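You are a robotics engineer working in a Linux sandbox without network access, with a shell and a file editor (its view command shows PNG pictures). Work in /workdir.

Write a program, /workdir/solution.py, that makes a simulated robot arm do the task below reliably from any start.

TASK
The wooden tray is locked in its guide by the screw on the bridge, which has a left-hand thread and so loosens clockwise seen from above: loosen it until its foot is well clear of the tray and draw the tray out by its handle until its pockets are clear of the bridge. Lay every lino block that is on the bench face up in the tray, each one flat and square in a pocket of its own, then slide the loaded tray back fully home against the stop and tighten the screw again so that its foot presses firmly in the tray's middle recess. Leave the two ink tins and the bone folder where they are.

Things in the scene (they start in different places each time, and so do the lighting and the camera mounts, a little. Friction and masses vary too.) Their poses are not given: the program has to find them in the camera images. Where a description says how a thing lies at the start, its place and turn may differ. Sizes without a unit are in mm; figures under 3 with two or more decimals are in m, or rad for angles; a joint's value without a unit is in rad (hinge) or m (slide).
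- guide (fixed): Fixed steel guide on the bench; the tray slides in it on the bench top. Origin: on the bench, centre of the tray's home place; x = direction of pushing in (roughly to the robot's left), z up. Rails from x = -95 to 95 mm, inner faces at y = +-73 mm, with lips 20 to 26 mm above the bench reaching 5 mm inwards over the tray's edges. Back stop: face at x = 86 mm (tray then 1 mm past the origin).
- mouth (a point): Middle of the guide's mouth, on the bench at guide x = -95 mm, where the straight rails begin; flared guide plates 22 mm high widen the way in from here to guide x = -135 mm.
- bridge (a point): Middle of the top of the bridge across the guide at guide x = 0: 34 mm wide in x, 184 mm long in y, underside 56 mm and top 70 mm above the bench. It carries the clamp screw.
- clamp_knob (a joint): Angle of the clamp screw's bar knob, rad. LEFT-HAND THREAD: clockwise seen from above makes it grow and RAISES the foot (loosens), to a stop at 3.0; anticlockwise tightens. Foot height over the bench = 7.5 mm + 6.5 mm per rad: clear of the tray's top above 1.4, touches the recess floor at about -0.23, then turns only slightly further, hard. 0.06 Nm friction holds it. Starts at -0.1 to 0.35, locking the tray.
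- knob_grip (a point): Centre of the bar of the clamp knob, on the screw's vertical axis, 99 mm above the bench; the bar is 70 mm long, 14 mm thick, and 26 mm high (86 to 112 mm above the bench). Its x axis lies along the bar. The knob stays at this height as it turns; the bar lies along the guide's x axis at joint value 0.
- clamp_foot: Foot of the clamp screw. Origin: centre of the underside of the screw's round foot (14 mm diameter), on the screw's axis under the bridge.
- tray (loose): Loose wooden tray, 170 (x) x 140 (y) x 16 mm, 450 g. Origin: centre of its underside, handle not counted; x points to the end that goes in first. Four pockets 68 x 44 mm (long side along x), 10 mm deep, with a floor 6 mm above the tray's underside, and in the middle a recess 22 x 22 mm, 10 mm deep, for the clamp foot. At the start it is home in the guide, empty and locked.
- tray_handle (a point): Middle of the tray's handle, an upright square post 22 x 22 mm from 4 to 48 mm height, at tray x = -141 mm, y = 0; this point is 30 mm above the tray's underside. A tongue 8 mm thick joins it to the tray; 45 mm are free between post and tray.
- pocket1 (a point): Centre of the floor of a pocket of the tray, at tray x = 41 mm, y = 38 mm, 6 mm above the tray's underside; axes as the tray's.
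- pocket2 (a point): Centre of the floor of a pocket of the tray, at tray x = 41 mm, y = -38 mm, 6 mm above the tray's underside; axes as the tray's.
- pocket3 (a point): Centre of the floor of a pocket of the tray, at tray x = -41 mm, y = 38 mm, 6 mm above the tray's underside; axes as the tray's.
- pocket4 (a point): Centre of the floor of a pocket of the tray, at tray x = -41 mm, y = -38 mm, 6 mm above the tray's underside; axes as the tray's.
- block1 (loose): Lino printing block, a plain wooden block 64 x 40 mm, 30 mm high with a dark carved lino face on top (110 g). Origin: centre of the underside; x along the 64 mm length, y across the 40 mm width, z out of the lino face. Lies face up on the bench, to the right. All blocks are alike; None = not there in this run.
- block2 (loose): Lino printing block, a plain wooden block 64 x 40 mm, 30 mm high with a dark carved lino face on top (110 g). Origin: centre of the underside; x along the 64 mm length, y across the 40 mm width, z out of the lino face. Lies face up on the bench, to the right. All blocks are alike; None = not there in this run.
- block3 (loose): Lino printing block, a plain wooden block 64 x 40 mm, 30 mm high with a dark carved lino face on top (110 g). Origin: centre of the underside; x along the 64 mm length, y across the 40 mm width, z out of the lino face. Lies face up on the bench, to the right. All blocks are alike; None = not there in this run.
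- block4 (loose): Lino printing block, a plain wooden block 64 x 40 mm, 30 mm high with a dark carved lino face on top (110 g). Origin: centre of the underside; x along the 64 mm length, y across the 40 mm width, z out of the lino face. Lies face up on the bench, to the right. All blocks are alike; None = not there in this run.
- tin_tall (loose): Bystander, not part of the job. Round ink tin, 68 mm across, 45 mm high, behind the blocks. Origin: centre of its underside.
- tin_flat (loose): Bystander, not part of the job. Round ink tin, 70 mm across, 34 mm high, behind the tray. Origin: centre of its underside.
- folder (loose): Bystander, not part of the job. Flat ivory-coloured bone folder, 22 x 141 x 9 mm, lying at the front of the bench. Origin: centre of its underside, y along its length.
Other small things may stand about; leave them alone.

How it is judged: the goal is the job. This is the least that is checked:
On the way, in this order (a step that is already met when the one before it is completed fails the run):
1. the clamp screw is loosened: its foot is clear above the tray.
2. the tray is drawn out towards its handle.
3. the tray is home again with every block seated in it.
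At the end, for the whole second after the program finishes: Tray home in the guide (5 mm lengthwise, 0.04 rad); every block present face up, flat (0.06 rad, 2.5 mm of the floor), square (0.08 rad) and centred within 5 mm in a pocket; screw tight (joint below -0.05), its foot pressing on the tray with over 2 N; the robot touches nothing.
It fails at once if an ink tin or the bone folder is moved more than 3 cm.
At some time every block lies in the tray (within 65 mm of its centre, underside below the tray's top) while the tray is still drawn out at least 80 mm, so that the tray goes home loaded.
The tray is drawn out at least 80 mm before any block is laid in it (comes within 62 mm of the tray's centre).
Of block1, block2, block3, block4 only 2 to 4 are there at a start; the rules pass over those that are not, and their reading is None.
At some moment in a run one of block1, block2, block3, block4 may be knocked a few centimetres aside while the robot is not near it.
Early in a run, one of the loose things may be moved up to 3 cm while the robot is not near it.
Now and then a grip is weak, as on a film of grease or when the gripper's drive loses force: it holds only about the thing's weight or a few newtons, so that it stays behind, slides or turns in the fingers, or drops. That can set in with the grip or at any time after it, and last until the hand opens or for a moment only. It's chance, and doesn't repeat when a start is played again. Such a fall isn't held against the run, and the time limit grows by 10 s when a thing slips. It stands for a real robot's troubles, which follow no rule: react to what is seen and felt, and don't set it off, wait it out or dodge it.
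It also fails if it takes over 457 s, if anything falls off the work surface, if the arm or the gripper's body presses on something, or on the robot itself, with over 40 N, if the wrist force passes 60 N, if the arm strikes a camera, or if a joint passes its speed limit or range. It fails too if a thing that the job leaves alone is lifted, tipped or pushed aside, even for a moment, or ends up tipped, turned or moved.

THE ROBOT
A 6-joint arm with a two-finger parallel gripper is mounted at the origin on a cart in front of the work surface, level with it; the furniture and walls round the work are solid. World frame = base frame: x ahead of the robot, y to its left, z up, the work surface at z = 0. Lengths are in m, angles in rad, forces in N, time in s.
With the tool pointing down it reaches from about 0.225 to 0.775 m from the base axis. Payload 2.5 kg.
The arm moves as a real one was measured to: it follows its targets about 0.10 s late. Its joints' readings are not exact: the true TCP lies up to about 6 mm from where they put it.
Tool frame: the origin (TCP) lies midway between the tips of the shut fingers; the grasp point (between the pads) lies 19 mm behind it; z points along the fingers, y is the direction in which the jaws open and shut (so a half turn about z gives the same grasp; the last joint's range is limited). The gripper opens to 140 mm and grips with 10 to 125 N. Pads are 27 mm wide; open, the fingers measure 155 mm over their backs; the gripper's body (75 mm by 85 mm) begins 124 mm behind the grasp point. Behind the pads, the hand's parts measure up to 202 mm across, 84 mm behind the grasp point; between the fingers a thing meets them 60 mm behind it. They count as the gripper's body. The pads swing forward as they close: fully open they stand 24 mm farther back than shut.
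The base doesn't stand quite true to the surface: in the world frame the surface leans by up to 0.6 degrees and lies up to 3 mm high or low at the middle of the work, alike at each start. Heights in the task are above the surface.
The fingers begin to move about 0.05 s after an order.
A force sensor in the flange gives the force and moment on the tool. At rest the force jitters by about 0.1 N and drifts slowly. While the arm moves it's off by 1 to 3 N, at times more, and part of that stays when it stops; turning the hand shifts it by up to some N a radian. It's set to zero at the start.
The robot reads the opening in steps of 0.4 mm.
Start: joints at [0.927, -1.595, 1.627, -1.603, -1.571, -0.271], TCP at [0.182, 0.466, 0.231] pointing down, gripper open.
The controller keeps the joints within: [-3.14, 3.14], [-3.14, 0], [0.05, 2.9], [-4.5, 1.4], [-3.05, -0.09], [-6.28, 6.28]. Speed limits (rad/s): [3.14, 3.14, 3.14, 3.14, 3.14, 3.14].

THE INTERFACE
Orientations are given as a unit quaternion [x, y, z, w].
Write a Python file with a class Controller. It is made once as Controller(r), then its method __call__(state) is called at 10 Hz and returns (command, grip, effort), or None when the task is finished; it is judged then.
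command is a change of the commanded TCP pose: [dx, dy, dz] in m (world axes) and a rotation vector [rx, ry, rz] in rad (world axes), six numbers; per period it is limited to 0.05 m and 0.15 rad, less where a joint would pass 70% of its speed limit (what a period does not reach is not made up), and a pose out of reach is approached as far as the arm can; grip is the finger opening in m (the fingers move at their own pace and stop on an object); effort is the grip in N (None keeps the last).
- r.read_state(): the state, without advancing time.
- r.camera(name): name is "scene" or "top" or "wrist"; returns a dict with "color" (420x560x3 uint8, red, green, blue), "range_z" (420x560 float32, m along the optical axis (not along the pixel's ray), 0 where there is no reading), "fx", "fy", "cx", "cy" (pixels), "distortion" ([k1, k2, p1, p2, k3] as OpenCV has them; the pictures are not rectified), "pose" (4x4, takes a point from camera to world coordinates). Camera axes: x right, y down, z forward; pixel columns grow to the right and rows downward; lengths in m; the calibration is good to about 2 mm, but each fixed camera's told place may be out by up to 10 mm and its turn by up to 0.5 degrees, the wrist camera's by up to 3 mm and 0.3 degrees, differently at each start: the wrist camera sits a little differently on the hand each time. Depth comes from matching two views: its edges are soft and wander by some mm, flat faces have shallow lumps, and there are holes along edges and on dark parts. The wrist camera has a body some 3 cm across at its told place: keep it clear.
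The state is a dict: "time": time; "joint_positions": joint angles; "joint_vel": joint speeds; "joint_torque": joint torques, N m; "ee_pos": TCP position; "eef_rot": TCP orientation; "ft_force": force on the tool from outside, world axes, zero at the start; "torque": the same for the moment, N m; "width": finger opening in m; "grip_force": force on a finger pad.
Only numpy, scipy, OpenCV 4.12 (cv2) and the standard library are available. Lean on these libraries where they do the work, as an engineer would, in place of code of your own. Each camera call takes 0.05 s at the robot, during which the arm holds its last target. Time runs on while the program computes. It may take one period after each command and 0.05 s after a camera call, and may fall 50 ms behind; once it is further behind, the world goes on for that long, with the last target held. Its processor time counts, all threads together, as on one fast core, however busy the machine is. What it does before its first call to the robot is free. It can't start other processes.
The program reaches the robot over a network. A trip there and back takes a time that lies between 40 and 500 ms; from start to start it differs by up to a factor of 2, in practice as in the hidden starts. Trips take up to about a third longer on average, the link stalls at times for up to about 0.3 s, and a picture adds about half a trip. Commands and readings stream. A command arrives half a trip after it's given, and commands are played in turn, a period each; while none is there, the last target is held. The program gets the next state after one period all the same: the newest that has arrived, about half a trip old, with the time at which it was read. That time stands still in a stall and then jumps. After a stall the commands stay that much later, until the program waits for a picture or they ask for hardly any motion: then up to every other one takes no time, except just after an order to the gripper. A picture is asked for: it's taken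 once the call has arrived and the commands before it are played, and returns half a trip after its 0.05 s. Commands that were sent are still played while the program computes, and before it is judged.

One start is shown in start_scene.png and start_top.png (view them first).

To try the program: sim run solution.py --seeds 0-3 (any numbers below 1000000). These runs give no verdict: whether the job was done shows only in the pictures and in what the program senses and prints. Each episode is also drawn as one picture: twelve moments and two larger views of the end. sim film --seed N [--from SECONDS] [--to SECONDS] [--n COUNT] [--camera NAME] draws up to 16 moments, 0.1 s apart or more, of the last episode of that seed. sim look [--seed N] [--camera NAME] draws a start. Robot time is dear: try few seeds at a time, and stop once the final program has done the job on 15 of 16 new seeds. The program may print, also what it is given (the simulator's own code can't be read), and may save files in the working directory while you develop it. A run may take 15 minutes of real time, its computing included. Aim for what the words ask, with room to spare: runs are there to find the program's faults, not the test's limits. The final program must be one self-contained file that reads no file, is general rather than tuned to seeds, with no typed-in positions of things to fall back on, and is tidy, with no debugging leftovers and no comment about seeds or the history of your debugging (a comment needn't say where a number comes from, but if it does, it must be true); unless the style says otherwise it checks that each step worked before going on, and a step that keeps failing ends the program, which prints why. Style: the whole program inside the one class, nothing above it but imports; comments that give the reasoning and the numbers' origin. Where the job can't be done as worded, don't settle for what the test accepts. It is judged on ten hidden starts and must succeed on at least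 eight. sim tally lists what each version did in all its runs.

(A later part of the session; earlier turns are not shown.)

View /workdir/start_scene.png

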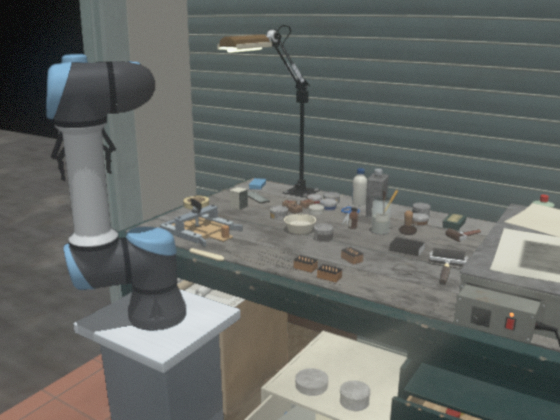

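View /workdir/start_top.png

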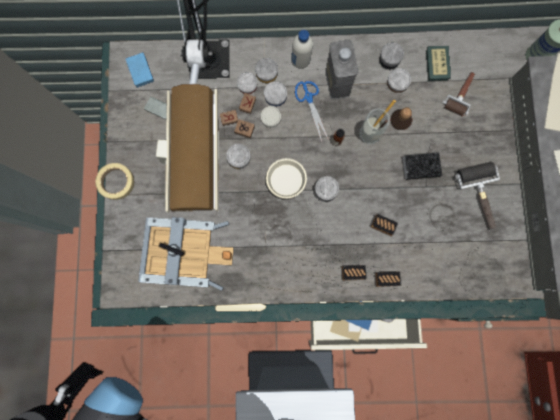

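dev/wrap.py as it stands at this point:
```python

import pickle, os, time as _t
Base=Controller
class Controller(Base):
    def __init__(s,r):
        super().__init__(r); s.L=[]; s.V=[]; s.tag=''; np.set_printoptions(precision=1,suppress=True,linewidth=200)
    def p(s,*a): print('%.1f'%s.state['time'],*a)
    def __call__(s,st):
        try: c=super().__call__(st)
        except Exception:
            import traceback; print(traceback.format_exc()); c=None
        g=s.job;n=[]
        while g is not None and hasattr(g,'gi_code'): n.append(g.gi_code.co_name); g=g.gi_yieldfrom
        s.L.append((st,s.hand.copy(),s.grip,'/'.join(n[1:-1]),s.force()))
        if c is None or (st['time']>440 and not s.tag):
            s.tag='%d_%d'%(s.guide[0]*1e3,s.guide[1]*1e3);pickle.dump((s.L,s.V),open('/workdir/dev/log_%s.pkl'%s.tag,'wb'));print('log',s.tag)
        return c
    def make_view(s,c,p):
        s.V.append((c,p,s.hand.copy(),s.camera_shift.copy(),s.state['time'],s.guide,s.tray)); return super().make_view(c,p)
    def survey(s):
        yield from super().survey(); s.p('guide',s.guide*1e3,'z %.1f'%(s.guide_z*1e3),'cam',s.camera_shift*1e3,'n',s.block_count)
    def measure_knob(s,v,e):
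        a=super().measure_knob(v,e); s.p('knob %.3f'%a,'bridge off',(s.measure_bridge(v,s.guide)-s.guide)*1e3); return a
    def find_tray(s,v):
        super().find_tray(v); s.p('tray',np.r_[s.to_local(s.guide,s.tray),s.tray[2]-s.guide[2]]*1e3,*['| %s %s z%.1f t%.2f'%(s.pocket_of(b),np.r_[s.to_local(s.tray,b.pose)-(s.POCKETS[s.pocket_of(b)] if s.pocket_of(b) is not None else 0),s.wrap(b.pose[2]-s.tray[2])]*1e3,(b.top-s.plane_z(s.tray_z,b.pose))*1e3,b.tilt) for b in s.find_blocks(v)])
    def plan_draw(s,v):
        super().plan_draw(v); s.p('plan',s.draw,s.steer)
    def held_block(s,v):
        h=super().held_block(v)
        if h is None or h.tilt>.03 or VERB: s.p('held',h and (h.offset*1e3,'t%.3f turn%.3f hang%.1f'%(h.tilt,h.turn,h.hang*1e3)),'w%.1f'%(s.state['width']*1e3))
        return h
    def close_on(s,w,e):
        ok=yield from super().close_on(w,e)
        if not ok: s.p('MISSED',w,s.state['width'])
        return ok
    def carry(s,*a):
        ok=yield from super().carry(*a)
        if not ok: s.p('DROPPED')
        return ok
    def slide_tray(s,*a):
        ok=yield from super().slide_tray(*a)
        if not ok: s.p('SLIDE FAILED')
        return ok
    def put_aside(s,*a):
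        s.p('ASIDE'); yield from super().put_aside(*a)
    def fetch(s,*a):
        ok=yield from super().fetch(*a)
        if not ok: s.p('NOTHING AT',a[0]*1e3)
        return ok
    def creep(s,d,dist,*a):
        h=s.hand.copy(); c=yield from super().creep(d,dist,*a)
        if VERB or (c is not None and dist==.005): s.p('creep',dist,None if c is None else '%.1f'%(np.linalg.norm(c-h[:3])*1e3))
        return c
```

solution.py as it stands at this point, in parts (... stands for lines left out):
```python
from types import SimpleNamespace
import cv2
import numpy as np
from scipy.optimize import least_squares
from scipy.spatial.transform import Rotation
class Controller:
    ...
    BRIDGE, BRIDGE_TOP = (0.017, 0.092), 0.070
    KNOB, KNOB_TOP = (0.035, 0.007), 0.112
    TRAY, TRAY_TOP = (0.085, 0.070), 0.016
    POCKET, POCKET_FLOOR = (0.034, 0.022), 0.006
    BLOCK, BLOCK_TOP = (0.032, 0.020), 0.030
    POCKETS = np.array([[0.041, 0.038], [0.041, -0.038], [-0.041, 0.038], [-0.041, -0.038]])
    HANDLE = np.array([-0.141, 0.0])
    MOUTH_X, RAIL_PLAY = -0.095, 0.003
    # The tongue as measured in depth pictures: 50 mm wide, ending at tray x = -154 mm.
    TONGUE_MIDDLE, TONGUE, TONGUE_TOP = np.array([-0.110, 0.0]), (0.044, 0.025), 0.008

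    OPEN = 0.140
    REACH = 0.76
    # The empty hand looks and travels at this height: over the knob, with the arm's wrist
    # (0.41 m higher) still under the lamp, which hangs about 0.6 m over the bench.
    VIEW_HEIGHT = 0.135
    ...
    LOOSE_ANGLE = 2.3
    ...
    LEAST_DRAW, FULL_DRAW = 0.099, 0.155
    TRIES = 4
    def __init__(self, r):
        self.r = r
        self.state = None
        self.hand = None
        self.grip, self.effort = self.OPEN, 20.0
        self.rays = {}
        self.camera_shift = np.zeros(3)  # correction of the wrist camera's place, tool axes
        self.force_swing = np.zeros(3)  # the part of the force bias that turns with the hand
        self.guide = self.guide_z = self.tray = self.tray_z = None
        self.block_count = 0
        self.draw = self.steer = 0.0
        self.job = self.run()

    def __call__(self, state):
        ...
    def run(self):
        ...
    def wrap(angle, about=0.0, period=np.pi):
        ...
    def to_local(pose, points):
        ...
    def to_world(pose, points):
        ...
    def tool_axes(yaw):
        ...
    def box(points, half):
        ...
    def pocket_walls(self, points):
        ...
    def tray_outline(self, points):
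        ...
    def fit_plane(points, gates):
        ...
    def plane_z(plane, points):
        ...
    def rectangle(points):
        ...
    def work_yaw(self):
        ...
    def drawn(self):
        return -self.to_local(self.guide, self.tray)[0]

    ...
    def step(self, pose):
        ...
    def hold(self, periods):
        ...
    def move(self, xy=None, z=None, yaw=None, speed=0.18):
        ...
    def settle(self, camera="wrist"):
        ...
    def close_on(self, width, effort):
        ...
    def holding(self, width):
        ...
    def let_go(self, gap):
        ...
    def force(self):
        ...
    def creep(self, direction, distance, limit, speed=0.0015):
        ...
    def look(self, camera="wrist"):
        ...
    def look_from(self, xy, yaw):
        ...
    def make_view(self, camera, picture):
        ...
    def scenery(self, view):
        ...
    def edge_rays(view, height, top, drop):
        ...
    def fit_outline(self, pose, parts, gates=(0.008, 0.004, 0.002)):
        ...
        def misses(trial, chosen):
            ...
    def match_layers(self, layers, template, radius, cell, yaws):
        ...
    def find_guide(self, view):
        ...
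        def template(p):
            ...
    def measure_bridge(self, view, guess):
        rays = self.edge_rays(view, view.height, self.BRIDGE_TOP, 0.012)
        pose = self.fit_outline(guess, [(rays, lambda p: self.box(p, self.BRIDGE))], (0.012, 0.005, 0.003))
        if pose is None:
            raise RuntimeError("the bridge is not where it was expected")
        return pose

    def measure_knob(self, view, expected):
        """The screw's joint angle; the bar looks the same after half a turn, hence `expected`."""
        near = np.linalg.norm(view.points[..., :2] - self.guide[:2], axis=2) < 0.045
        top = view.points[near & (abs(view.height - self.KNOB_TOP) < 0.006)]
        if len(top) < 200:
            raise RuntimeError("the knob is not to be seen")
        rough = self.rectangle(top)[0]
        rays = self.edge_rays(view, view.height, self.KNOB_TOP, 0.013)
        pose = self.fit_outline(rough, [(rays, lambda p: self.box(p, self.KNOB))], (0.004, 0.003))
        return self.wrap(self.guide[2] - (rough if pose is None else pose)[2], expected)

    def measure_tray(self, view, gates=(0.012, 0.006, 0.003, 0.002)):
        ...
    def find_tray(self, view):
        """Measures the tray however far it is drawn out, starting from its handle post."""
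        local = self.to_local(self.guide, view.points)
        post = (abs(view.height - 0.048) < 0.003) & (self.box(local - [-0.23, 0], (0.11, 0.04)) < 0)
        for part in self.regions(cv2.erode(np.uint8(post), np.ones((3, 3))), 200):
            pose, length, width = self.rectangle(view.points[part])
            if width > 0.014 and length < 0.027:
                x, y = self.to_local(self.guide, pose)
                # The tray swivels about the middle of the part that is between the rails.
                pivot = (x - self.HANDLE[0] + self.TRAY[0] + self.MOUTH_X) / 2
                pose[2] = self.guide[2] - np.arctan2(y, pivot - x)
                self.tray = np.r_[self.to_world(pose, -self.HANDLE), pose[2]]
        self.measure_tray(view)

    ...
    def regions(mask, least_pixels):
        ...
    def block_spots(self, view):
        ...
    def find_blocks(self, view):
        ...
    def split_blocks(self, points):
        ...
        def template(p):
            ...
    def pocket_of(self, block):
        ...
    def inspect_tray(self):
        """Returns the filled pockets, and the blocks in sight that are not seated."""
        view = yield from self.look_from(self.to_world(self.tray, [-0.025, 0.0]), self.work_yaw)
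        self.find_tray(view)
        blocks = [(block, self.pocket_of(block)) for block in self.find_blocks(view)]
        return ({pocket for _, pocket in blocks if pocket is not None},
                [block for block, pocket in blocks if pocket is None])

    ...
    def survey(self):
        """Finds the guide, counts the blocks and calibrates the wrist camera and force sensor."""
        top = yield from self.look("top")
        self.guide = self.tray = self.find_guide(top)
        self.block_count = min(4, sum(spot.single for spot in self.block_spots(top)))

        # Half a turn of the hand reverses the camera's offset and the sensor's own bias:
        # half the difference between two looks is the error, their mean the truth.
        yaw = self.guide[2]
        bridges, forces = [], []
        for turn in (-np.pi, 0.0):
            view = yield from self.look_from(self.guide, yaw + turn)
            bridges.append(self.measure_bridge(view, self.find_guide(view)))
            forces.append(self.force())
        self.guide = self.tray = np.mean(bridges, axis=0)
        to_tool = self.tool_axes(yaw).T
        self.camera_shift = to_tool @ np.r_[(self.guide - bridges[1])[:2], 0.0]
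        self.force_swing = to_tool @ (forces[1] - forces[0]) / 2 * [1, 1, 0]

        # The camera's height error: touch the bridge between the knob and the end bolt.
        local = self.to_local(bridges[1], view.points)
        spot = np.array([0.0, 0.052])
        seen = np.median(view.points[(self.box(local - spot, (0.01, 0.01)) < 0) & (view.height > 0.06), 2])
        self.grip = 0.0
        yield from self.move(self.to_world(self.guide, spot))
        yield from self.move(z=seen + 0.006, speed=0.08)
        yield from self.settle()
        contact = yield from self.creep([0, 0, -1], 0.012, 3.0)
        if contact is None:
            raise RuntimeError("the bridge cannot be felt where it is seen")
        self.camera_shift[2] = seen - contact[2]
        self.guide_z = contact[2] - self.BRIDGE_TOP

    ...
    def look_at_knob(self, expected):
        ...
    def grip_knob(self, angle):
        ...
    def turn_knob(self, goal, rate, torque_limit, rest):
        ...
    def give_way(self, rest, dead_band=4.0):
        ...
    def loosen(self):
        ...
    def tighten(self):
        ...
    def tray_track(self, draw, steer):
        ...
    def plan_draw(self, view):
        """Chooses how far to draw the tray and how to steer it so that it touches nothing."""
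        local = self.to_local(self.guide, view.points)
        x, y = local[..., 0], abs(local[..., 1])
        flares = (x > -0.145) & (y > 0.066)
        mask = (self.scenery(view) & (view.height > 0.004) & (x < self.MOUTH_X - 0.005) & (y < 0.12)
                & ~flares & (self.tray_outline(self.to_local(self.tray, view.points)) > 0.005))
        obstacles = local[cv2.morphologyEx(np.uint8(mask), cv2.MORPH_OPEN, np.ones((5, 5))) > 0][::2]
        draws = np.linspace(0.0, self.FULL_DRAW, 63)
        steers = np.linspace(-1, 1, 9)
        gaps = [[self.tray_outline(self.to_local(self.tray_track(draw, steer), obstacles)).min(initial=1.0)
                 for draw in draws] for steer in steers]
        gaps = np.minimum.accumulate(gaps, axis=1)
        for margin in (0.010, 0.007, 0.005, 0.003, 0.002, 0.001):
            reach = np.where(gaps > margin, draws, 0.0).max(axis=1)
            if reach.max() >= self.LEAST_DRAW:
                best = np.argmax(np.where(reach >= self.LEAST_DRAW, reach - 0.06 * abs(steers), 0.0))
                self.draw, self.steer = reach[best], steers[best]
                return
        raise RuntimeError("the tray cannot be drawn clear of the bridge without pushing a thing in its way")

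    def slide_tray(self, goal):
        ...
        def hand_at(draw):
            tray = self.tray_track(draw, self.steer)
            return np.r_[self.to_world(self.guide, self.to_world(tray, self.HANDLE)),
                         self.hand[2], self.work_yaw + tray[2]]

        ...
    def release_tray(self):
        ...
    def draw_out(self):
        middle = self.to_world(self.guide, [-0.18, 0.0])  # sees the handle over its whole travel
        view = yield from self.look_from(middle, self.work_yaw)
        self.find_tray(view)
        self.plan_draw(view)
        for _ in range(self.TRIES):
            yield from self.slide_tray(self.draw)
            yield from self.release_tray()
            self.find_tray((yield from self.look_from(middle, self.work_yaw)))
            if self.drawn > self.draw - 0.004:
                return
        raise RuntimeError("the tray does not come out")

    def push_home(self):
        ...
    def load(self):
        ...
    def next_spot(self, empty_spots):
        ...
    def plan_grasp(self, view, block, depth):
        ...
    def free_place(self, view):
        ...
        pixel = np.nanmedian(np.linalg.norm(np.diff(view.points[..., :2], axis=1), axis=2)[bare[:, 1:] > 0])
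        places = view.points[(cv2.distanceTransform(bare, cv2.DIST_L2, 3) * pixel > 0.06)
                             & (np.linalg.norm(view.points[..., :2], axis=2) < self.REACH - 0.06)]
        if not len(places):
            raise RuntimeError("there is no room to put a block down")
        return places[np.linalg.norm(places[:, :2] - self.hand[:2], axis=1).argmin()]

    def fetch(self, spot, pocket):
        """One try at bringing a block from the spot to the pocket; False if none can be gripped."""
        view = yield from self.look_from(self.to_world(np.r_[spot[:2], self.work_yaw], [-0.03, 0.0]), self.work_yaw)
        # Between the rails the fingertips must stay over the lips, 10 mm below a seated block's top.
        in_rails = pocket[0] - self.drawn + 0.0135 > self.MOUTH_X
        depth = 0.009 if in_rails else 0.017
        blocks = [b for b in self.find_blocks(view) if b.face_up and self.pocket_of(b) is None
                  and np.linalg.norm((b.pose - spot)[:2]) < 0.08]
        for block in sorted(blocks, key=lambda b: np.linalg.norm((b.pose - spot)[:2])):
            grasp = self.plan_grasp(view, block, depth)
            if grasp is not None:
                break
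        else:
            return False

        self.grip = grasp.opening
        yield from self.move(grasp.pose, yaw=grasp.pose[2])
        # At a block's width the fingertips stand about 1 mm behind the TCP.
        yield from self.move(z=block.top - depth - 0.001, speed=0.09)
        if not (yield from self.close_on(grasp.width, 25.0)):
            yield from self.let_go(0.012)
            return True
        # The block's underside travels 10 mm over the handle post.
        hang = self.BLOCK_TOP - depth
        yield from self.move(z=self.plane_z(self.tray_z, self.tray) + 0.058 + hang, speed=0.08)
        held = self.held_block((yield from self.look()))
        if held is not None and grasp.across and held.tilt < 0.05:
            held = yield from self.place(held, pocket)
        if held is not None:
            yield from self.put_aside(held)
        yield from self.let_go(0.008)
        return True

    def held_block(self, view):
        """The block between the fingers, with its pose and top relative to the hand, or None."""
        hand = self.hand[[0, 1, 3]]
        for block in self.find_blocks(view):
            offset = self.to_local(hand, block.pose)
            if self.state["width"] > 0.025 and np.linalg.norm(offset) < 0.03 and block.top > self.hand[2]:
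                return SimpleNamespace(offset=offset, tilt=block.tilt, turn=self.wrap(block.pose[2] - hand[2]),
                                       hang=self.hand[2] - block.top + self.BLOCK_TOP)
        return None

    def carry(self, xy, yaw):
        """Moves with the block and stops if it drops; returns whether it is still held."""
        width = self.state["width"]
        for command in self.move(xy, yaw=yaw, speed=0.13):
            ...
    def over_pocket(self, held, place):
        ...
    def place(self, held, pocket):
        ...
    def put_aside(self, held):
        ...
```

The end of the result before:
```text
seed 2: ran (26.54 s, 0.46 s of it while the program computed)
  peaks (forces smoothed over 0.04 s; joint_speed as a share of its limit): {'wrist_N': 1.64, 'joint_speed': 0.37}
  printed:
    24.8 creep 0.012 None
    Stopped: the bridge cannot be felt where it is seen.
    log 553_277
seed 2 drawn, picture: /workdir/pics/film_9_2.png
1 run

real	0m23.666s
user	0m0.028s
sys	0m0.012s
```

```bash
cd /workdir; cat > dev/t.py <<'E'
import pickle,sys,numpy as np
np.set_printoptions(precision=2,suppress=True,linewidth=200)
L,V=pickle.load(open('dev/log_%s.pkl'%sys.argv[1],'rb'))
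for st,h,g,n,f in L[::int(sys.argv[4]) if len(sys.argv)>4 else 1]:
    if float(sys.argv[2])<=st['time']<=float(sys.argv[3]): print('%.1f'%st['time'],n[-28:],st['ee_pos']*1e3,(h[:3]-st['ee_pos'])*1e3,'%.2f'%h[3],f,st['torque'],'%.1f %.1f'%(st['width']*1e3,st['grip_force']))
E
python3 dev/t.py 553_277 12 26 3; python3 - <<'E'
import pickle,numpy as np
from solution import *
L,V=pickle.load(open('dev/log_553_277.pkl','rb'));C=Controller(None)
for c,p,h,cs,*_ in V:
    C.hand=h;v=C.make_view(c,p);g=C.find_guide(v);print(g,C.plane_z(v.bench,g),v.bench)
E
```

View /workdir/pics/film_9_2.png

```text
12.9 survey/survey/move [565.85 278.38 135.01] [-15.88   1.76  -0.01] 1.42 [-2.33  1.15  0.19] [0.01 0.01 0.01] 139.9 0.0
13.2 survey/survey/move [565.83 278.39 135.  ] [-59.19   6.51   0.  ] 1.42 [-2.22  0.9  -0.08] [0.02 0.01 0.02] 139.9 0.0
13.5 survey/survey/move [548.7  280.23 134.88] [-46.31   5.13   5.56] 1.42 [-0.71  0.5  -0.27] [ 0.   -0.08  0.01] 82.4 0.0
13.7 survey/survey/move [515.47 284.01 135.1 ] [-13.08   1.35  29.34] 1.42 [-2.42  0.65 -0.62] [ 0.02  0.06 -0.  ] 26.1 0.0
14.1 survey/survey/move [502.32 285.35 140.16] [ 0.07  0.01 51.62] 1.42 [-1.67  0.75 -0.87] [ 0.01  0.02 -0.01] 0.0 0.0
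14.4 survey/survey/move [502.41 285.39 166.36] [-0.02 -0.02 37.28] 1.42 [-1.56  0.68 -0.92] [ 0.02  0.02 -0.  ] 0.0 0.0
14.7 survey/survey/settle/hold [502.48 285.39 191.68] [-0.09 -0.03 11.95] 1.42 [-1.82  0.7   0.05] [0.01 0.02 0.01] 0.0 0.0
15.6 survey/survey/creep/creep [502.4  285.36 203.64] [-0.01  0.   -0.16] 1.42 [-2.38  1.02 -0.27] [-0.    0.01  0.01] 0.0 0.0
15.9 survey/survey/creep/creep [502.39 285.36 203.63] [ 0.  -0.  -0.6] 1.42 [-2.36  1.15 -0.28] [-0.    0.02  0.02] 0.0 0.0
16.2 survey/survey/creep/creep [502.39 285.37 203.62] [-0.   -0.   -1.04] 1.42 [-2.38  1.18 -0.3 ] [0.01 0.01 0.  ] 0.0 0.0
16.5 survey/survey/creep/creep [502.38 285.37 203.2 ] [ 0.   -0.01 -1.06] 1.42 [-2.12  1.   -0.22] [ 0.01  0.02 -0.01] 0.0 0.0
16.8 survey/survey/creep/creep [502.39 285.36 202.73] [ 0.   -0.   -1.05] 1.42 [-2.01  0.74 -0.37] [ 0.01  0.01 -0.01] 0.0 0.0
17.1 survey/survey/creep/creep [502.39 285.37 202.21] [ 0.   -0.   -0.98] 1.42 [-2.08  0.72 -0.42] [0.   0.01 0.  ] 0.0 0.0
17.4 survey/survey/creep/creep [502.39 285.37 201.78] [-0.   -0.   -0.99] 1.42 [-2.05  1.03 -0.14] [ 0.01 -0.    0.01] 0.0 0.0
17.7 survey/survey/creep/creep [502.39 285.38 201.3 ] [-0.   -0.01 -0.97] 1.42 [-2.05  0.67 -0.48] [0.02 0.01 0.02] 0.0 0.0
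17.9 survey/survey/creep/creep [502.39 285.37 200.96] [-0.01 -0.   -1.07] 1.42 [-2.17  0.72 -0.08] [0.01 0.03 0.  ] 0.0 0.0
18.3 survey/survey/creep/creep [502.39 285.36 200.36] [-0.01  0.   -0.93] 1.42 [-1.81  0.97  0.08] [ 0.03 -0.01 -0.  ] 0.0 0.0
18.6 survey/survey/creep/creep [502.39 285.37 200.02] [-0.   -0.01 -1.04] 1.42 [-2.22  0.93  0.16] [ 0.01  0.01 -0.  ] 0.0 0.0
18.9 survey/survey/creep/creep [502.39 285.37 199.51] [-0.01 -0.   -0.98] 1.42 [-1.99  1.16  0.32] [ 0.   -0.01 -0.  ] 0.0 0.0
19.2 survey/survey/creep/creep [502.39 285.37 198.91] [-0.01 -0.01 -0.83] 1.42 [-2.23  0.89  0.45] [-0.01 -0.01 -0.  ] 0.0 0.0
19.5 survey/survey/creep/creep [502.38 285.37 198.5 ] [ 0.   -0.   -0.86] 1.42 [-1.91  1.04  0.07] [ 0.01 -0.01  0.01] 0.0 0.0
19.7 survey/survey/creep/creep [502.39 285.36 198.22] [-0.01  0.   -1.04] 1.42 [-1.96  0.76  0.28] [-0.01 -0.    0.01] 0.0 0.0
20.1 survey/survey/creep/creep [502.39 285.36 197.76] [-0.   -0.   -1.03] 1.42 [-2.18  0.96 -0.06] [ 0.01 -0.01 -0.  ] 0.0 0.0
20.4 survey/survey/creep/creep [502.39 285.37 197.12] [-0.   -0.01 -0.84] 1.42 [-2.17  0.8   0.18] [ 0.   -0.01 -0.  ] 0.0 0.0
20.7 survey/survey/creep/creep [502.39 285.36 196.76] [-0.   -0.   -0.93] 1.42 [-2.13  0.96 -0.  ] [-0.    0.    0.01] 0.0 0.0
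21.0 survey/survey/creep/creep [502.4  285.36 196.21] [-0.01  0.01 -0.83] 1.42 [-2.13  1.15  0.24] [ 0.02 -0.01  0.01] 0.0 0.0
21.3 survey/survey/creep/creep [502.39 285.36 195.85] [-0.01  0.   -0.91] 1.42 [-2.19  1.02  0.15] [0.01 0.01 0.02] 0.0 0.0
21.6 survey/survey/creep/creep [502.39 285.37 195.35] [ 0.   -0.01 -0.87] 1.42 [-1.93  0.85  0.22] [0.   0.   0.01] 0.0 0.0
21.8 survey/survey/creep/creep [502.39 285.37 195.09] [ 0.   -0.01 -1.06] 1.42 [-2.12  0.95  0.2 ] [-0.01 -0.01 -0.01] 0.0 0.0
22.2 survey/survey/creep/creep [502.39 285.37 194.53] [ 0.   -0.   -0.95] 1.42 [-2.14  0.74  0.44] [-0.   -0.02  0.01] 0.0 0.0
22.5 survey/survey/creep/creep [502.4  285.37 194.14] [-0.01 -0.01 -1.01] 1.42 [-2.03  0.52  0.44] [0.01 0.01 0.01] 0.0 0.0
22.8 survey/survey/creep/creep [502.39 285.37 193.6 ] [-0.   -0.   -0.91] 1.42 [-2.36  0.65  0.26] [ 0.01 -0.01 -0.  ] 0.0 0.0
23.1 survey/survey/creep/creep [502.39 285.37 193.24] [-0.01 -0.   -1.  ] 1.42 [-2.1   0.65  0.5 ] [ 0.01 -0.   -0.01] 0.0 0.0
23.4 survey/survey/creep/creep [502.39 285.36 192.67] [-0.   -0.   -0.88] 1.42 [-2.25  0.62  0.69] [ 0.01 -0.01  0.01] 0.0 0.0
23.7 rvey/creep/creep/settle/hold [502.39 285.36 192.25] [-0.   -0.   -0.61] 1.42 [-2.09  0.79  0.7 ] [ 0.01 -0.    0.01] 0.0 0.0
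24.0 rvey/creep/creep/settle/hold [502.39 285.37 191.83] [-0.   -0.01 -0.2 ] 1.42 [-2.53  0.79  0.75] [ 0.01 -0.01  0.01] 0.0 0.0
[0.56583254 0.27838947 1.42079633] 0.007753594885398038 [ 0.01169559  0.00559291 -0.00042116]
[0.55313112 0.28227773 1.42079633] -0.005000161600954115 [-0.00145544  0.00523636 -0.00567322]
[0.55568732 0.27375941 1.42079633] -0.004875043609923553 [ 0.00236187  0.00284478 -0.00696629]
```

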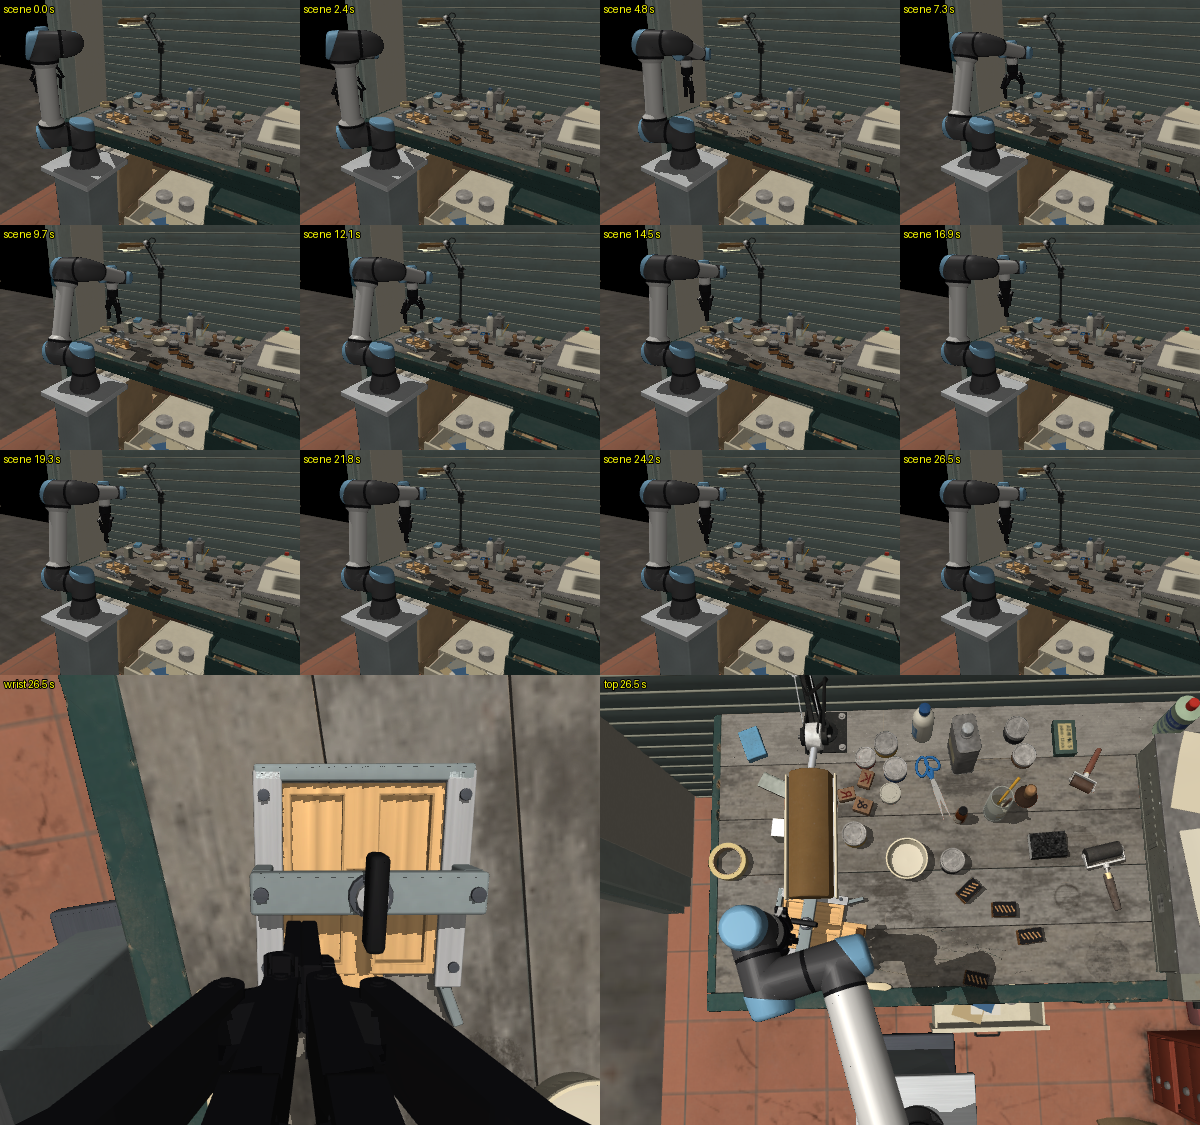

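```bash
cd /workdir; python3 - <<'E'
s=open('solution.py').read()
s=s.replace("""        seen = np.median(view.points[(self.box(local - spot, (0.01, 0.01)) < 0) & (view.height > 0.06), 2])
""","""        patch = (self.box(local - spot, (0.012, 0.02)) < 0) & (abs(view.height - self.BRIDGE_TOP) < 0.005)
        seen = np.median(view.points[patch, 2])
""")
open('solution.py','w').write(s)
E
time V=1 dev/go 2
```

```text
seed 2: stopped at 270.42 s: the program stopped with an error, or used up its computing time (270.42 s, 0.44 s of it while the program computed)
  peaks (forces smoothed over 0.04 s; joint_speed as a share of its limit): {'wrist_N': 19.46, 'joint_speed': 0.37}
  printed:
    Traceback (most recent call last):
      File "/workdir/dev/dbg.py", line 826, in __call__
        s.tag='%d_%d'%(s.guide[0]*1e3,s.guide[1]*1e3);pickle.dump((s.L,s.V),open('/workdir/dev/log_%s.pkl'%s.tag,'wb'));print('log',s.tag)
                                                      ~~~~~~~~~~~^^^^^^^^^^^^^^^^^^^^^^^^^^^^^^^^^^^^^^^^^^^^^^^^^^^^^^
    OSError: [Errno 27] File too large
    20.1 creep 0.012 5.6
    20.1 guide [ 553.9  277.6 1421.3] z -4.0 cam [ 1.5 -2.1 -0.4] n 4
    22.3 knob 0.015 bridge off [0.5 0.3 2.1]
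    36.8 knob 2.307 bridge off [ 0.2  0.1 -2.7]
    39.3 tray [1.6 3.1 1.5]
    39.3 plan 0.155 0.0
    56.7 tray [-155.6   -0.5    0.8]
    58.2 tray [-155.8   -0.5   -0.8]
    70.1 held (array([-0.1,  0.5]), 't0.008 turn0.003 hang12.0') w38.9
    75.0 held (array([-0. ,  0.1]), 't0.008 turn-0.002 hang11.9') w38.9
    79.7 creep 0.005 None
    81.7 creep 0.002 0.8
    85.5 tray [-155.7   -0.5    0.2] | 0 [  0.1  -0.1 -11.4] z36.4 t0.01
    96.5 held None w0.0
    101.2 tray [-155.6   -0.4    1.6] | 0 [ 0.1 -0.2 -7.8] z36.4 t0.01
    112.3 held None w0.0
    116.9 tray [-155.6   -0.4    0.8] | 0 [  0.3  -0.1 -12.4] z36.4 t0.01
    128.0 held (array([ 0. , -0.3]), 't0.013 turn0.007 hang11.9') w38.9
    133.3 held (array([ 0.1, -0.5]), 't0.011 turn0.017 hang11.9') w38.9
    138.1 creep 0.005 None
    140.2 creep 0.002 1.1
    143.9 tray [-155.9   -0.5    0.8] | 1 [ 0.1 -0.5 -4.4] z36.2 t0.01 | 0 [  0.2  -0.1 -12.8] z36.5 t0.01
    154.7 held (array([ 0.1, -0. ]), 't0.076 turn-0.006 hang12.0') w39.3
    154.7 ASIDE
    163.9 creep 0.006 5.2
    168.2 tray [-155.7   -0.4    0.3] | 1 [ 0.4 -0.5 -9.3] z36.1 t0.01 | 0 [  0.2  -0.1 -13.5] z36.5 t0.01
    179.9 held (array([-0.1, -0.5]), 't0.011 turn0.003 hang12.0') w38.9
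    185.1 held (array([-0.,  0.]), 't0.012 turn0.007 hang11.9') w38.9
    189.8 creep 0.005 None
    191.8 creep 0.002 0.9
    195.2 tray [-155.8   -0.5   -0.6] | 2 [ 0.3 -0.3 -5.2] z36.3 t0.01 | 1 [  0.3  -0.4 -16.4] z36.1 t0.01 | 0 [ 0.3  0.1 -9.5] z36.4 t0.01
    208.8 held (array([-0.1, -0.3]), 't0.011 turn0.016 hang11.9') w38.9
    212.5 held (array([-0.1, -0.1]), 't0.011 turn0.009 hang11.9') w38.9
    217.2 creep 0.005 None
    220.7 creep 0.002 1.6
    224.2 tray [-155.7   -0.4   -0.1] | 2 [-0.2 -0.2  0.3] z36.2 t0.01 | 3 [ 0.2 -0.5 -1.3] z36.0 t0.01 | 0 [ 0.2  0.  -7. ] z36.4 t0.01 | 1 [  0.2  -0.4 -12.6] z36.2 t0.01
    243.2 creep 0.009 5.1
    247.8 tray [3.2 1.3 4.8] | 3 [-0.1 -1.1 -2.2] z36.1 t0.01 | 2 [ -0.   -0.7 -14.4] z36.3 t0.01
    250.3 knob 2.303 bridge off [0.5 0.  0.4]
    270.2 knob -0.254 bridge off [1.3 0.2 3.8]
    Done: the loaded tray is home and clamped.
seed 2 drawn, picture: /workdir/pics/film_10_2.png
1 run

real	3m38.111s
user	0m0.028s
sys	0m0.015s
```

View /workdir/pics/film_10_2.png

```bash
cd /workdir; ls -la dev/log*; sim film --seed 2 --from 92 --to 97 --n 12 --camera wrist
```

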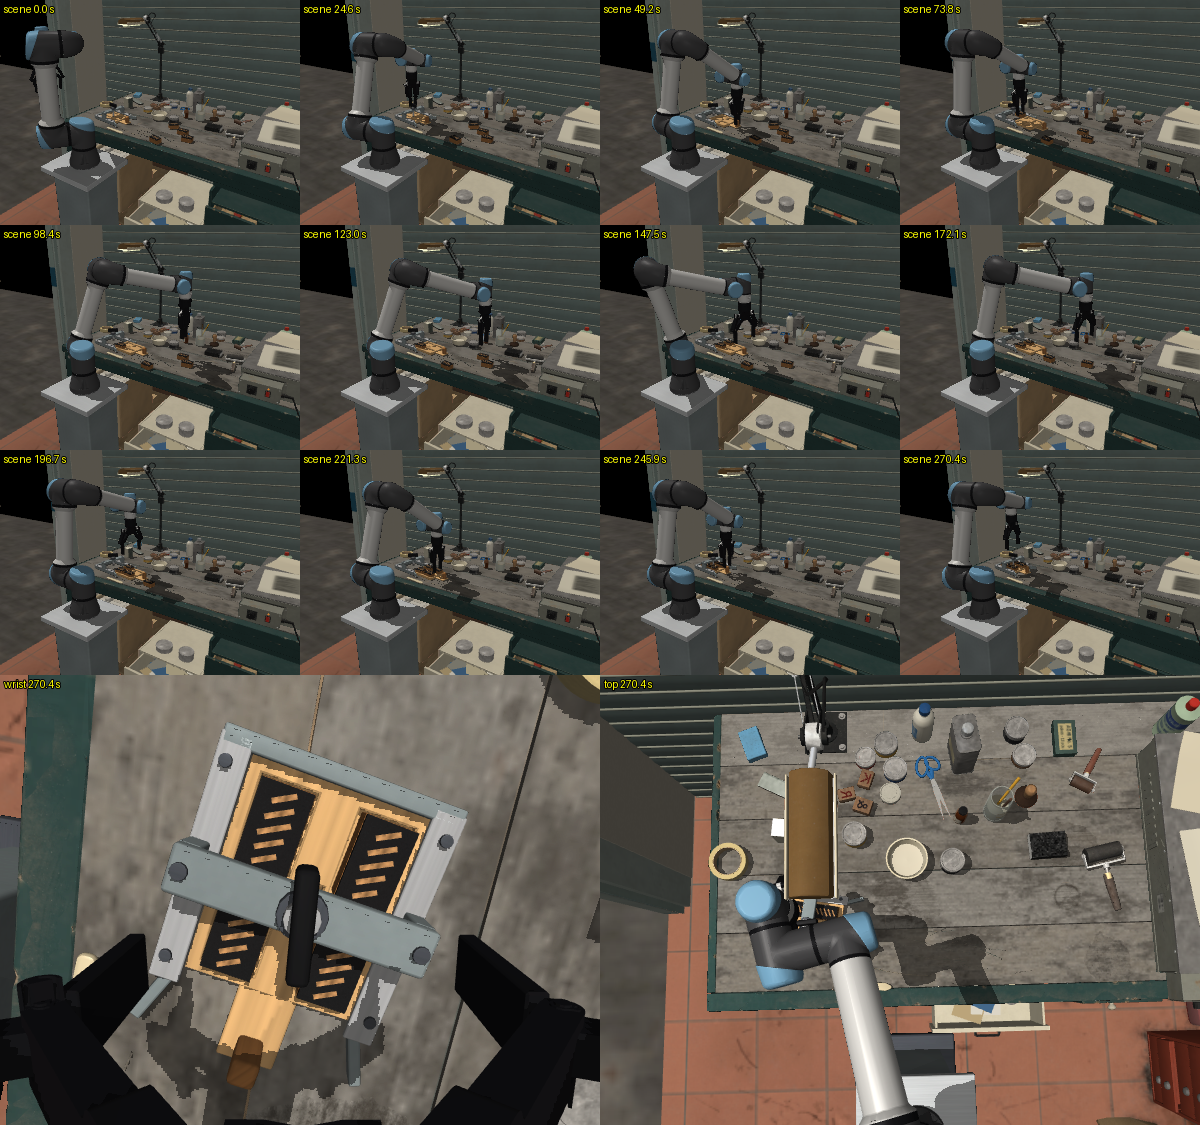

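```text
-rw-r--r-- 1 agent agent 67108864 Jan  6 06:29 dev/log_553_277.pkl
picture: /workdir/pics/part_0_2.png
```

View /workdir/pics/part_0_2.png

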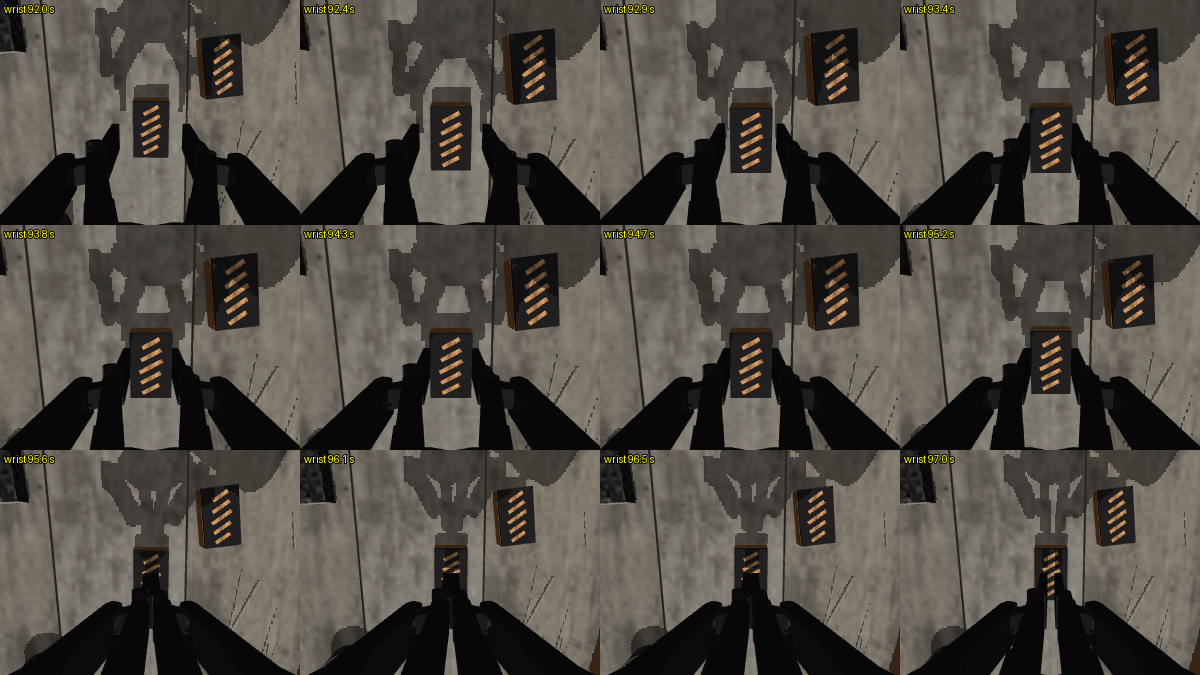

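```bash
cd /workdir; rm dev/log_*; python3 - <<'E'
s=open('solution.py').read()
def rep(a,b,n=1):
    global s
    assert s.count(a)==n,(a,s.count(a)); s=s.replace(a,b)
rep("""    # The tongue as measured in depth pictures: 50 mm wide, ending at tray x = -154 mm.
""","""    # Measured in depth pictures: a rail's top spans guide y = 68 to 90 mm; the tongue is
    # 50 mm wide and ends at tray x = -154 mm.
    RAIL_MIDDLE, RAIL, RAIL_TOP = np.array([0.0, 0.079]), (0.095, 0.011), 0.026
""")
rep("""        self.guide = self.guide_z = self.tray = self.tray_z = None
""","""        self.guide = self.guide_z = None  # as found with the hand at the knob
        self.rails = None  # the guide's pose again, as found with the hand at the handle
        self.tray = self.tray_z = None  # flat pose, and plane of the underside
""")
rep("return -self.to_local(self.guide, self.tray)[0]","return -self.to_local(self.rails, self.tray)[0]")
rep("""    def measure_knob(self""","""    def measure_rails(self, view):
        rays = self.edge_rays(view, view.height, self.RAIL_TOP, 0.005)
        pose = self.fit_outline(self.guide, [(rays, lambda p: self.box(abs(p) - self.RAIL_MIDDLE, self.RAIL))])
        if pose is None:
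            raise RuntimeError("the rails are not where they were expected")
        # Only their ends are in sight: that fixes the mouth, and the bridge gives the yaw.
        mouth = np.r_[self.to_world(pose, [self.MOUTH_X, 0.0]), self.guide[2]]
        return np.r_[self.to_world(mouth, [-self.MOUTH_X, 0.0]), mouth[2]]

    def measure_knob(self""")
rep("local = self.to_local(self.guide, view.points)","local = self.to_local(self.rails, view.points)",2)
rep("self.to_world(self.guide, self.to_world(tray, self.HANDLE))","self.to_world(self.rails, self.to_world(tray, self.HANDLE))")
rep("""        self.find_tray(view)
        self.plan_draw""","""        self.rails = self.measure_rails(view)
        self.find_tray(view)
        self.plan_draw""")
a=s.index("    def fetch(");b=s.index("    def held_block(")
s=s[:a]+'''    def fetch(self, spot, pocket):
        """Tries to bring a block from the spot to the pocket; False if none can be gripped there."""
        # Between the rails the fingertips must stay over the lips, 10 mm below a seated block's top.
        in_rails = pocket[0] - self.drawn + 0.0135 > self.MOUTH_X
        depth = 0.009 if in_rails else 0.017
        for _ in range(self.TRIES):
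            view = yield from self.look_from(self.to_world(np.r_[spot[:2], self.work_yaw], [-0.03, 0.0]),
                                             self.work_yaw)
            blocks = [b for b in self.find_blocks(view) if b.face_up and self.pocket_of(b) is None
                      and np.linalg.norm(b.pose[:2] - spot[:2]) < 0.08]
            for block in sorted(blocks, key=lambda b: np.linalg.norm(b.pose[:2] - spot[:2])):
                grasp = self.plan_grasp(view, block, depth)
                if grasp is not None:
                    break
            else:
                return False

            held = yield from self.pick(block, grasp, depth)
            if held is not None and grasp.across and held.tilt < 0.05:
                held = yield from self.place(held, pocket)
                if held is None:
                    yield from self.let_go(0.008)
                    break
            if held is not None:
                yield from self.put_aside(held)
            yield from self.let_go(0.008)
            spot = self.hand
        return True

    def pick(self, block, grasp, depth):
        self.grip = grasp.opening
        yield from self.move(grasp.pose, yaw=grasp.pose[2])
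        # At a block's width the fingertips stand about 1 mm behind the TCP.
        yield from self.move(z=block.top - depth - 0.001, speed=0.09)
        if not (yield from self.close_on(grasp.width, 30.0)):
            return None
        # The block's underside travels 10 mm over the handle post.
        hang = self.BLOCK_TOP - depth
        yield from self.move(z=self.plane_z(self.tray_z, self.tray) + 0.058 + hang, speed=0.08)
        return self.held_block((yield from self.look()))

'''+s[b:]
open('solution.py','w').write(s)
s=open('dev/wrap.py').read()
rep("pickle.dump((s.L,s.V),open('/workdir/dev/log_%s.pkl'%s.tag,'wb'));","pickle.dump((s.L,None),open('/workdir/dev/log_%s.pkl'%s.tag,'wb'));[pickle.dump(s.V[i:i+25],open('/workdir/dev/view_%s_%d.pkl'%(s.tag,i//25),'wb')) for i in range(0,len(s.V),25)];")
rep("s.to_local(s.guide,s.tray)","s.to_local(s.rails,s.tray)")
rep("s.p('plan',s.draw,s.steer)","s.p('plan',s.draw,s.steer,'rails',s.to_local(s.guide,s.rails)*1e3)")
open('dev/wrap.py','w').write(s)
E
df -h . | tail -1; time dev/go 19,23,33,1
```

```text
/dev/vda        252G  2.5G   79G   4% /
seed 19: ran (222.99 s, 0.72 s of it while the program computed)
  peaks (forces smoothed over 0.04 s; joint_speed as a share of its limit): {'wrist_N': 19.88, 'joint_speed': 0.37}
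  printed:
    20.8 guide [ 512.9  302.7 1407.6] z -4.2 cam [-0.4  0.1  0.3] n 3
    23.0 knob 0.045 bridge off [-0.9  0.3  1.6]
    37.5 knob 2.305 bridge off [-0.5  0.4  0.1]
    39.9 tray [ 3.7  0.7 -1.7]
    39.9 plan 0.1075 -1.0 rails [-2.2  2.6]
    55.4 tray [-108.1   -3.9   82.9]
    57.0 tray [-108.3   -4.4   82.3]
    68.5 held None w0.0
    79.0 held (array([-1.1, -0. ]), 't0.073 turn-0.004 hang20.2') w38.2
    79.0 ASIDE
    115.0 tray [-108.5   -4.4   81.5] | 0 [ 0.1 -0.5  6.4] z36.4 t0.01
    141.7 tray [-108.6   -4.3   84. ] | 2 [  0.2  -1.1 -10.2] z36.3 t0.00 | 0 [ 0.5 -0.8 11.2] z36.5 t0.00
    170.6 tray [-108.4   -4.3   82.8] | 2 [  0.1  -1.1 -15.8] z36.3 t0.00 | 3 [ 0.2  0.  25.2] z36.0 t0.01 | 0 [ 0.1 -0.9 10.5] z36.5 t0.01
    198.8 tray [4.9 0.4 2.5] | 2 [ 0.3 -0.9 -4.2] z36.3 t0.00 | 3 [ 1.1 -0.3 21. ] z36.0 t0.00
    201.3 knob 2.304 bridge off [-0.9  0.5 -0.7]
    221.2 knob -0.245 bridge off [0.3 0.4 2.2]
    Done: the loaded tray is home and clamped.
    log 512_302
seed 23: ran (179.71 s, 0.48 s of it while the program computed)
  peaks (forces smoothed over 0.04 s; joint_speed as a share of its limit): {'wrist_N': 19.87, 'joint_speed': 0.37}
  printed:
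    22.7 guide [ 572.1  315.5 1432. ] z -3.8 cam [ 0.6 -1.8  2.5] n 2
    25.3 knob 0.233 bridge off [ 0.3 -0.3  0.1]
    39.7 knob 2.309 bridge off [-0.4 -0.2 -3.8]
    42.4 tray [ 3.2  0.9 -0.2]
    42.4 plan 0.155 0.0 rails [-1.7  3.3]
    60.6 tray [-155.9   -1.4   -3.4]
    62.3 tray [-155.9   -1.5   -3.2]
    91.8 tray [-155.8   -1.5   -4.3] | 2 [ 0.1 -0.4 18.4] z36.3 t0.01
    122.7 tray [-155.7   -1.4   -3.2] | 3 [-0.3  0.1 -0.7] z36.1 t0.01 | 2 [-0.1 -0.3 15.5] z36.3 t0.01
    154.9 tray [4.6 1.2 2.3] | 3 [-0.1 -0.5  1.7] z36.2 t0.01 | 2 [ 0.6 -0.5 11.3] z36.4 t0.01
    157.5 knob 2.304 bridge off [-0.5 -0.2 -1.8]
    177.9 knob -0.240 bridge off [ 0.6 -0.  -1.7]
    Done: the loaded tray is home and clamped.
    log 572_315
seed 33: ran (39.13 s, 0.47 s of it while the program computed)
  peaks (forces smoothed over 0.04 s; joint_speed as a share of its limit): {'wrist_N': 12.33, 'joint_speed': 0.37}
  printed:
    19.3 guide [ 511.6  306.3 1486.2] z -4.2 cam [-3.5 -0.9 -0.4] n 2
    21.4 knob -0.009 bridge off [-0.1  0.1 -1.2]
    35.2 knob 2.287 bridge off [-0.7 -0.3 -1.5]
    37.5 tray [ 4.8 -0.6 -2.2]
    Stopped: the tray cannot be drawn clear of the bridge without pushing a thing in its way.
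    log 511_306
seed 1: ran (198.85 s, 0.6 s of it while the program computed)
  peaks (forces smoothed over 0.04 s; joint_speed as a share of its limit): {'wrist_N': 16.13, 'joint_speed': 0.37}
  printed:
    20.0 guide [ 524.4  395.2 1769.7] z -4.1 cam [1.  1.  0.4] n 4
    22.3 knob 0.147 bridge off [-0.1  0.   0.1]
    36.2 knob 2.299 bridge off [-0.4 -0.4 -5.7]
    38.6 tray [ 3.  -0.  -1.8]
    38.6 plan 0.155 0.0 rails [-2.1  3.4]
    55.9 tray [-155.7   -1.8   -2.2]
    57.4 tray [-155.7   -1.7   -2.5]
    68.8 held None w0.0
    94.9 tray [-155.8   -1.7   -1.9] | 0 [ 0.1 -0.7 -7. ] z36.3 t0.01
    125.3 tray [-155.9   -1.7   -2.2] | 1 [0.4 0.  9. ] z36.3 t0.01 | 0 [  0.5  -0.7 -14.7] z36.4 t0.01
    155.4 tray [-155.9   -1.7   -2.6] | None [-40.8  37.5  -4.9] z36.2 t0.00 | 1 [0.7 0.2 9.4] z36.2 t0.01 | 0 [  0.6  -0.7 -12.9] z36.3 t0.01
    157.1 NOTHING AT [ 525.1  192.7 1762.2]
    158.8 tray [-156.    -1.7   -2.8] | None [-40.7  37.5  -1.8] z36.2 t0.01 | 1 [ 0.5  0.1 11.2] z36.2 t0.01 | 0 [  0.4  -0.8 -13.7] z36.3 t0.02
    160.5 NOTHING AT [ 525.2  192.7 1765.1]
    162.1 tray [-155.9   -1.7   -2.7] | None [-40.8  37.4   3.5] z36.3 t0.01 | 0 [  0.2  -0.8 -12.6] z36.3 t0.01 | 1 [ 0.5 -0.1 11.6] z36.2 t0.01
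    163.8 NOTHING AT [ 525.2  192.6 1770.5]
    165.5 tray [-155.8   -1.8   -3.3] | None [-40.8  37.4   1.4] z36.2 t0.00 | 1 [ 0.5  0.1 14.4] z36.3 t0.01 | 0 [  0.2  -0.6 -13.4] z36.3 t0.01
    167.2 NOTHING AT [ 525.2  192.8 1767.8]
    168.8 tray [-155.8   -1.6   -2.3] | None [-40.8  37.3  -7.5] z36.2 t0.01 | 1 [ 0.3 -0.   4.9] z36.2 t0.01 | 0 [  0.2  -1.  -10.7] z36.3 t0.01
    170.5 NOTHING AT [ 525.3  192.8 1760. ]
    172.2 tray [-155.9   -1.7   -2.7] | None [-40.7  37.4   0.8] z36.2 t0.01 | 1 [ 0.3 -0.   7.5] z36.2 t0.01 | 0 [  0.3  -0.8 -12.5] z36.3 t0.01
    173.7 NOTHING AT [ 525.2  192.8 1767.8]
    175.5 tray [-156.    -1.7   -3.2] | None [-40.8  37.3  -5.8] z36.2 t0.01 | 1 [ 0.6 -0.1 13.5] z36.2 t0.01 | 0 [ 0.4 -0.8 -6.2] z36.3 t0.01
    177.2 NOTHING AT [ 525.3  192.7 1760.7]
    178.8 tray [-155.9   -1.7   -2.6] | None [-40.7  37.4  -4.3] z36.2 t0.01 | 1 [ 0.7 -0.  11.6] z36.3 t0.01 | 0 [ 0.3 -0.8 -6.8] z36.3 t0.01
    180.5 NOTHING AT [ 525.2  192.8 1762.8]
    182.2 tray [-155.9   -1.7   -2.2] | None [-40.8  37.4  -7.9] z36.2 t0.00 | 0 [  0.1  -0.8 -13.3] z36.2 t0.01 | 1 [ 0.6 -0.2  9.1] z36.2 t0.01
    183.8 NOTHING AT [ 525.3  192.6 1759.6]
    185.4 tray [-155.9   -1.8   -2.9] | None [-40.8  37.5  -4.9] z36.3 t0.01 | 1 [ 0.4  0.1 10.6] z36.2 t0.01 | 0 [ 0.2 -0.8 -8.8] z36.3 t0.01
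    187.1 NOTHING AT [ 525.2  192.6 1761.9]
    188.7 tray [-155.9   -1.7   -2.4] | None [-41.   37.3  -3.9] z36.2 t0.01 | 0 [  0.2  -0.9 -12.6] z36.3 t0.01 | 1 [ 0.6 -0.1  1.5] z36.2 t0.01
    190.4 NOTHING AT [ 525.3  192.6 1763.4]
    192.2 tray [-156.    -1.8   -3.7] | None [-40.7  37.5   2. ] z36.3 t0.01 | 1 [ 0.4  0.1 14.5] z36.2 t0.01 | 0 [ 0.3 -0.6 -7.8] z36.4 t0.01
    193.8 NOTHING AT [ 525.2  192.7 1768. ]
    195.4 tray [-155.9   -1.8   -3.2] | None [-40.8  37.5  -0.5] z36.2 t0.01 | 0 [  0.1  -0.8 -12.4] z36.3 t0.01 | 1 [ 0.5 -0.1  9.7] z36.2 t0.01
    197.1 NOTHING AT [ 525.2  192.7 1766. ]
    Stopped: only 2 of 4 blocks could be seated.
    log 524_395
seed 1 drawn, picture: /workdir/pics/film_14_1.png
seed 19 drawn, picture: /workdir/pics/film_14_19.png
seed 23 drawn, picture: /workdir/pics/film_14_23.png
seed 33 drawn, picture: /workdir/pics/film_14_33.png
4 run

real	3m17.911s
user	0m0.036s
sys	0m0.008s
```

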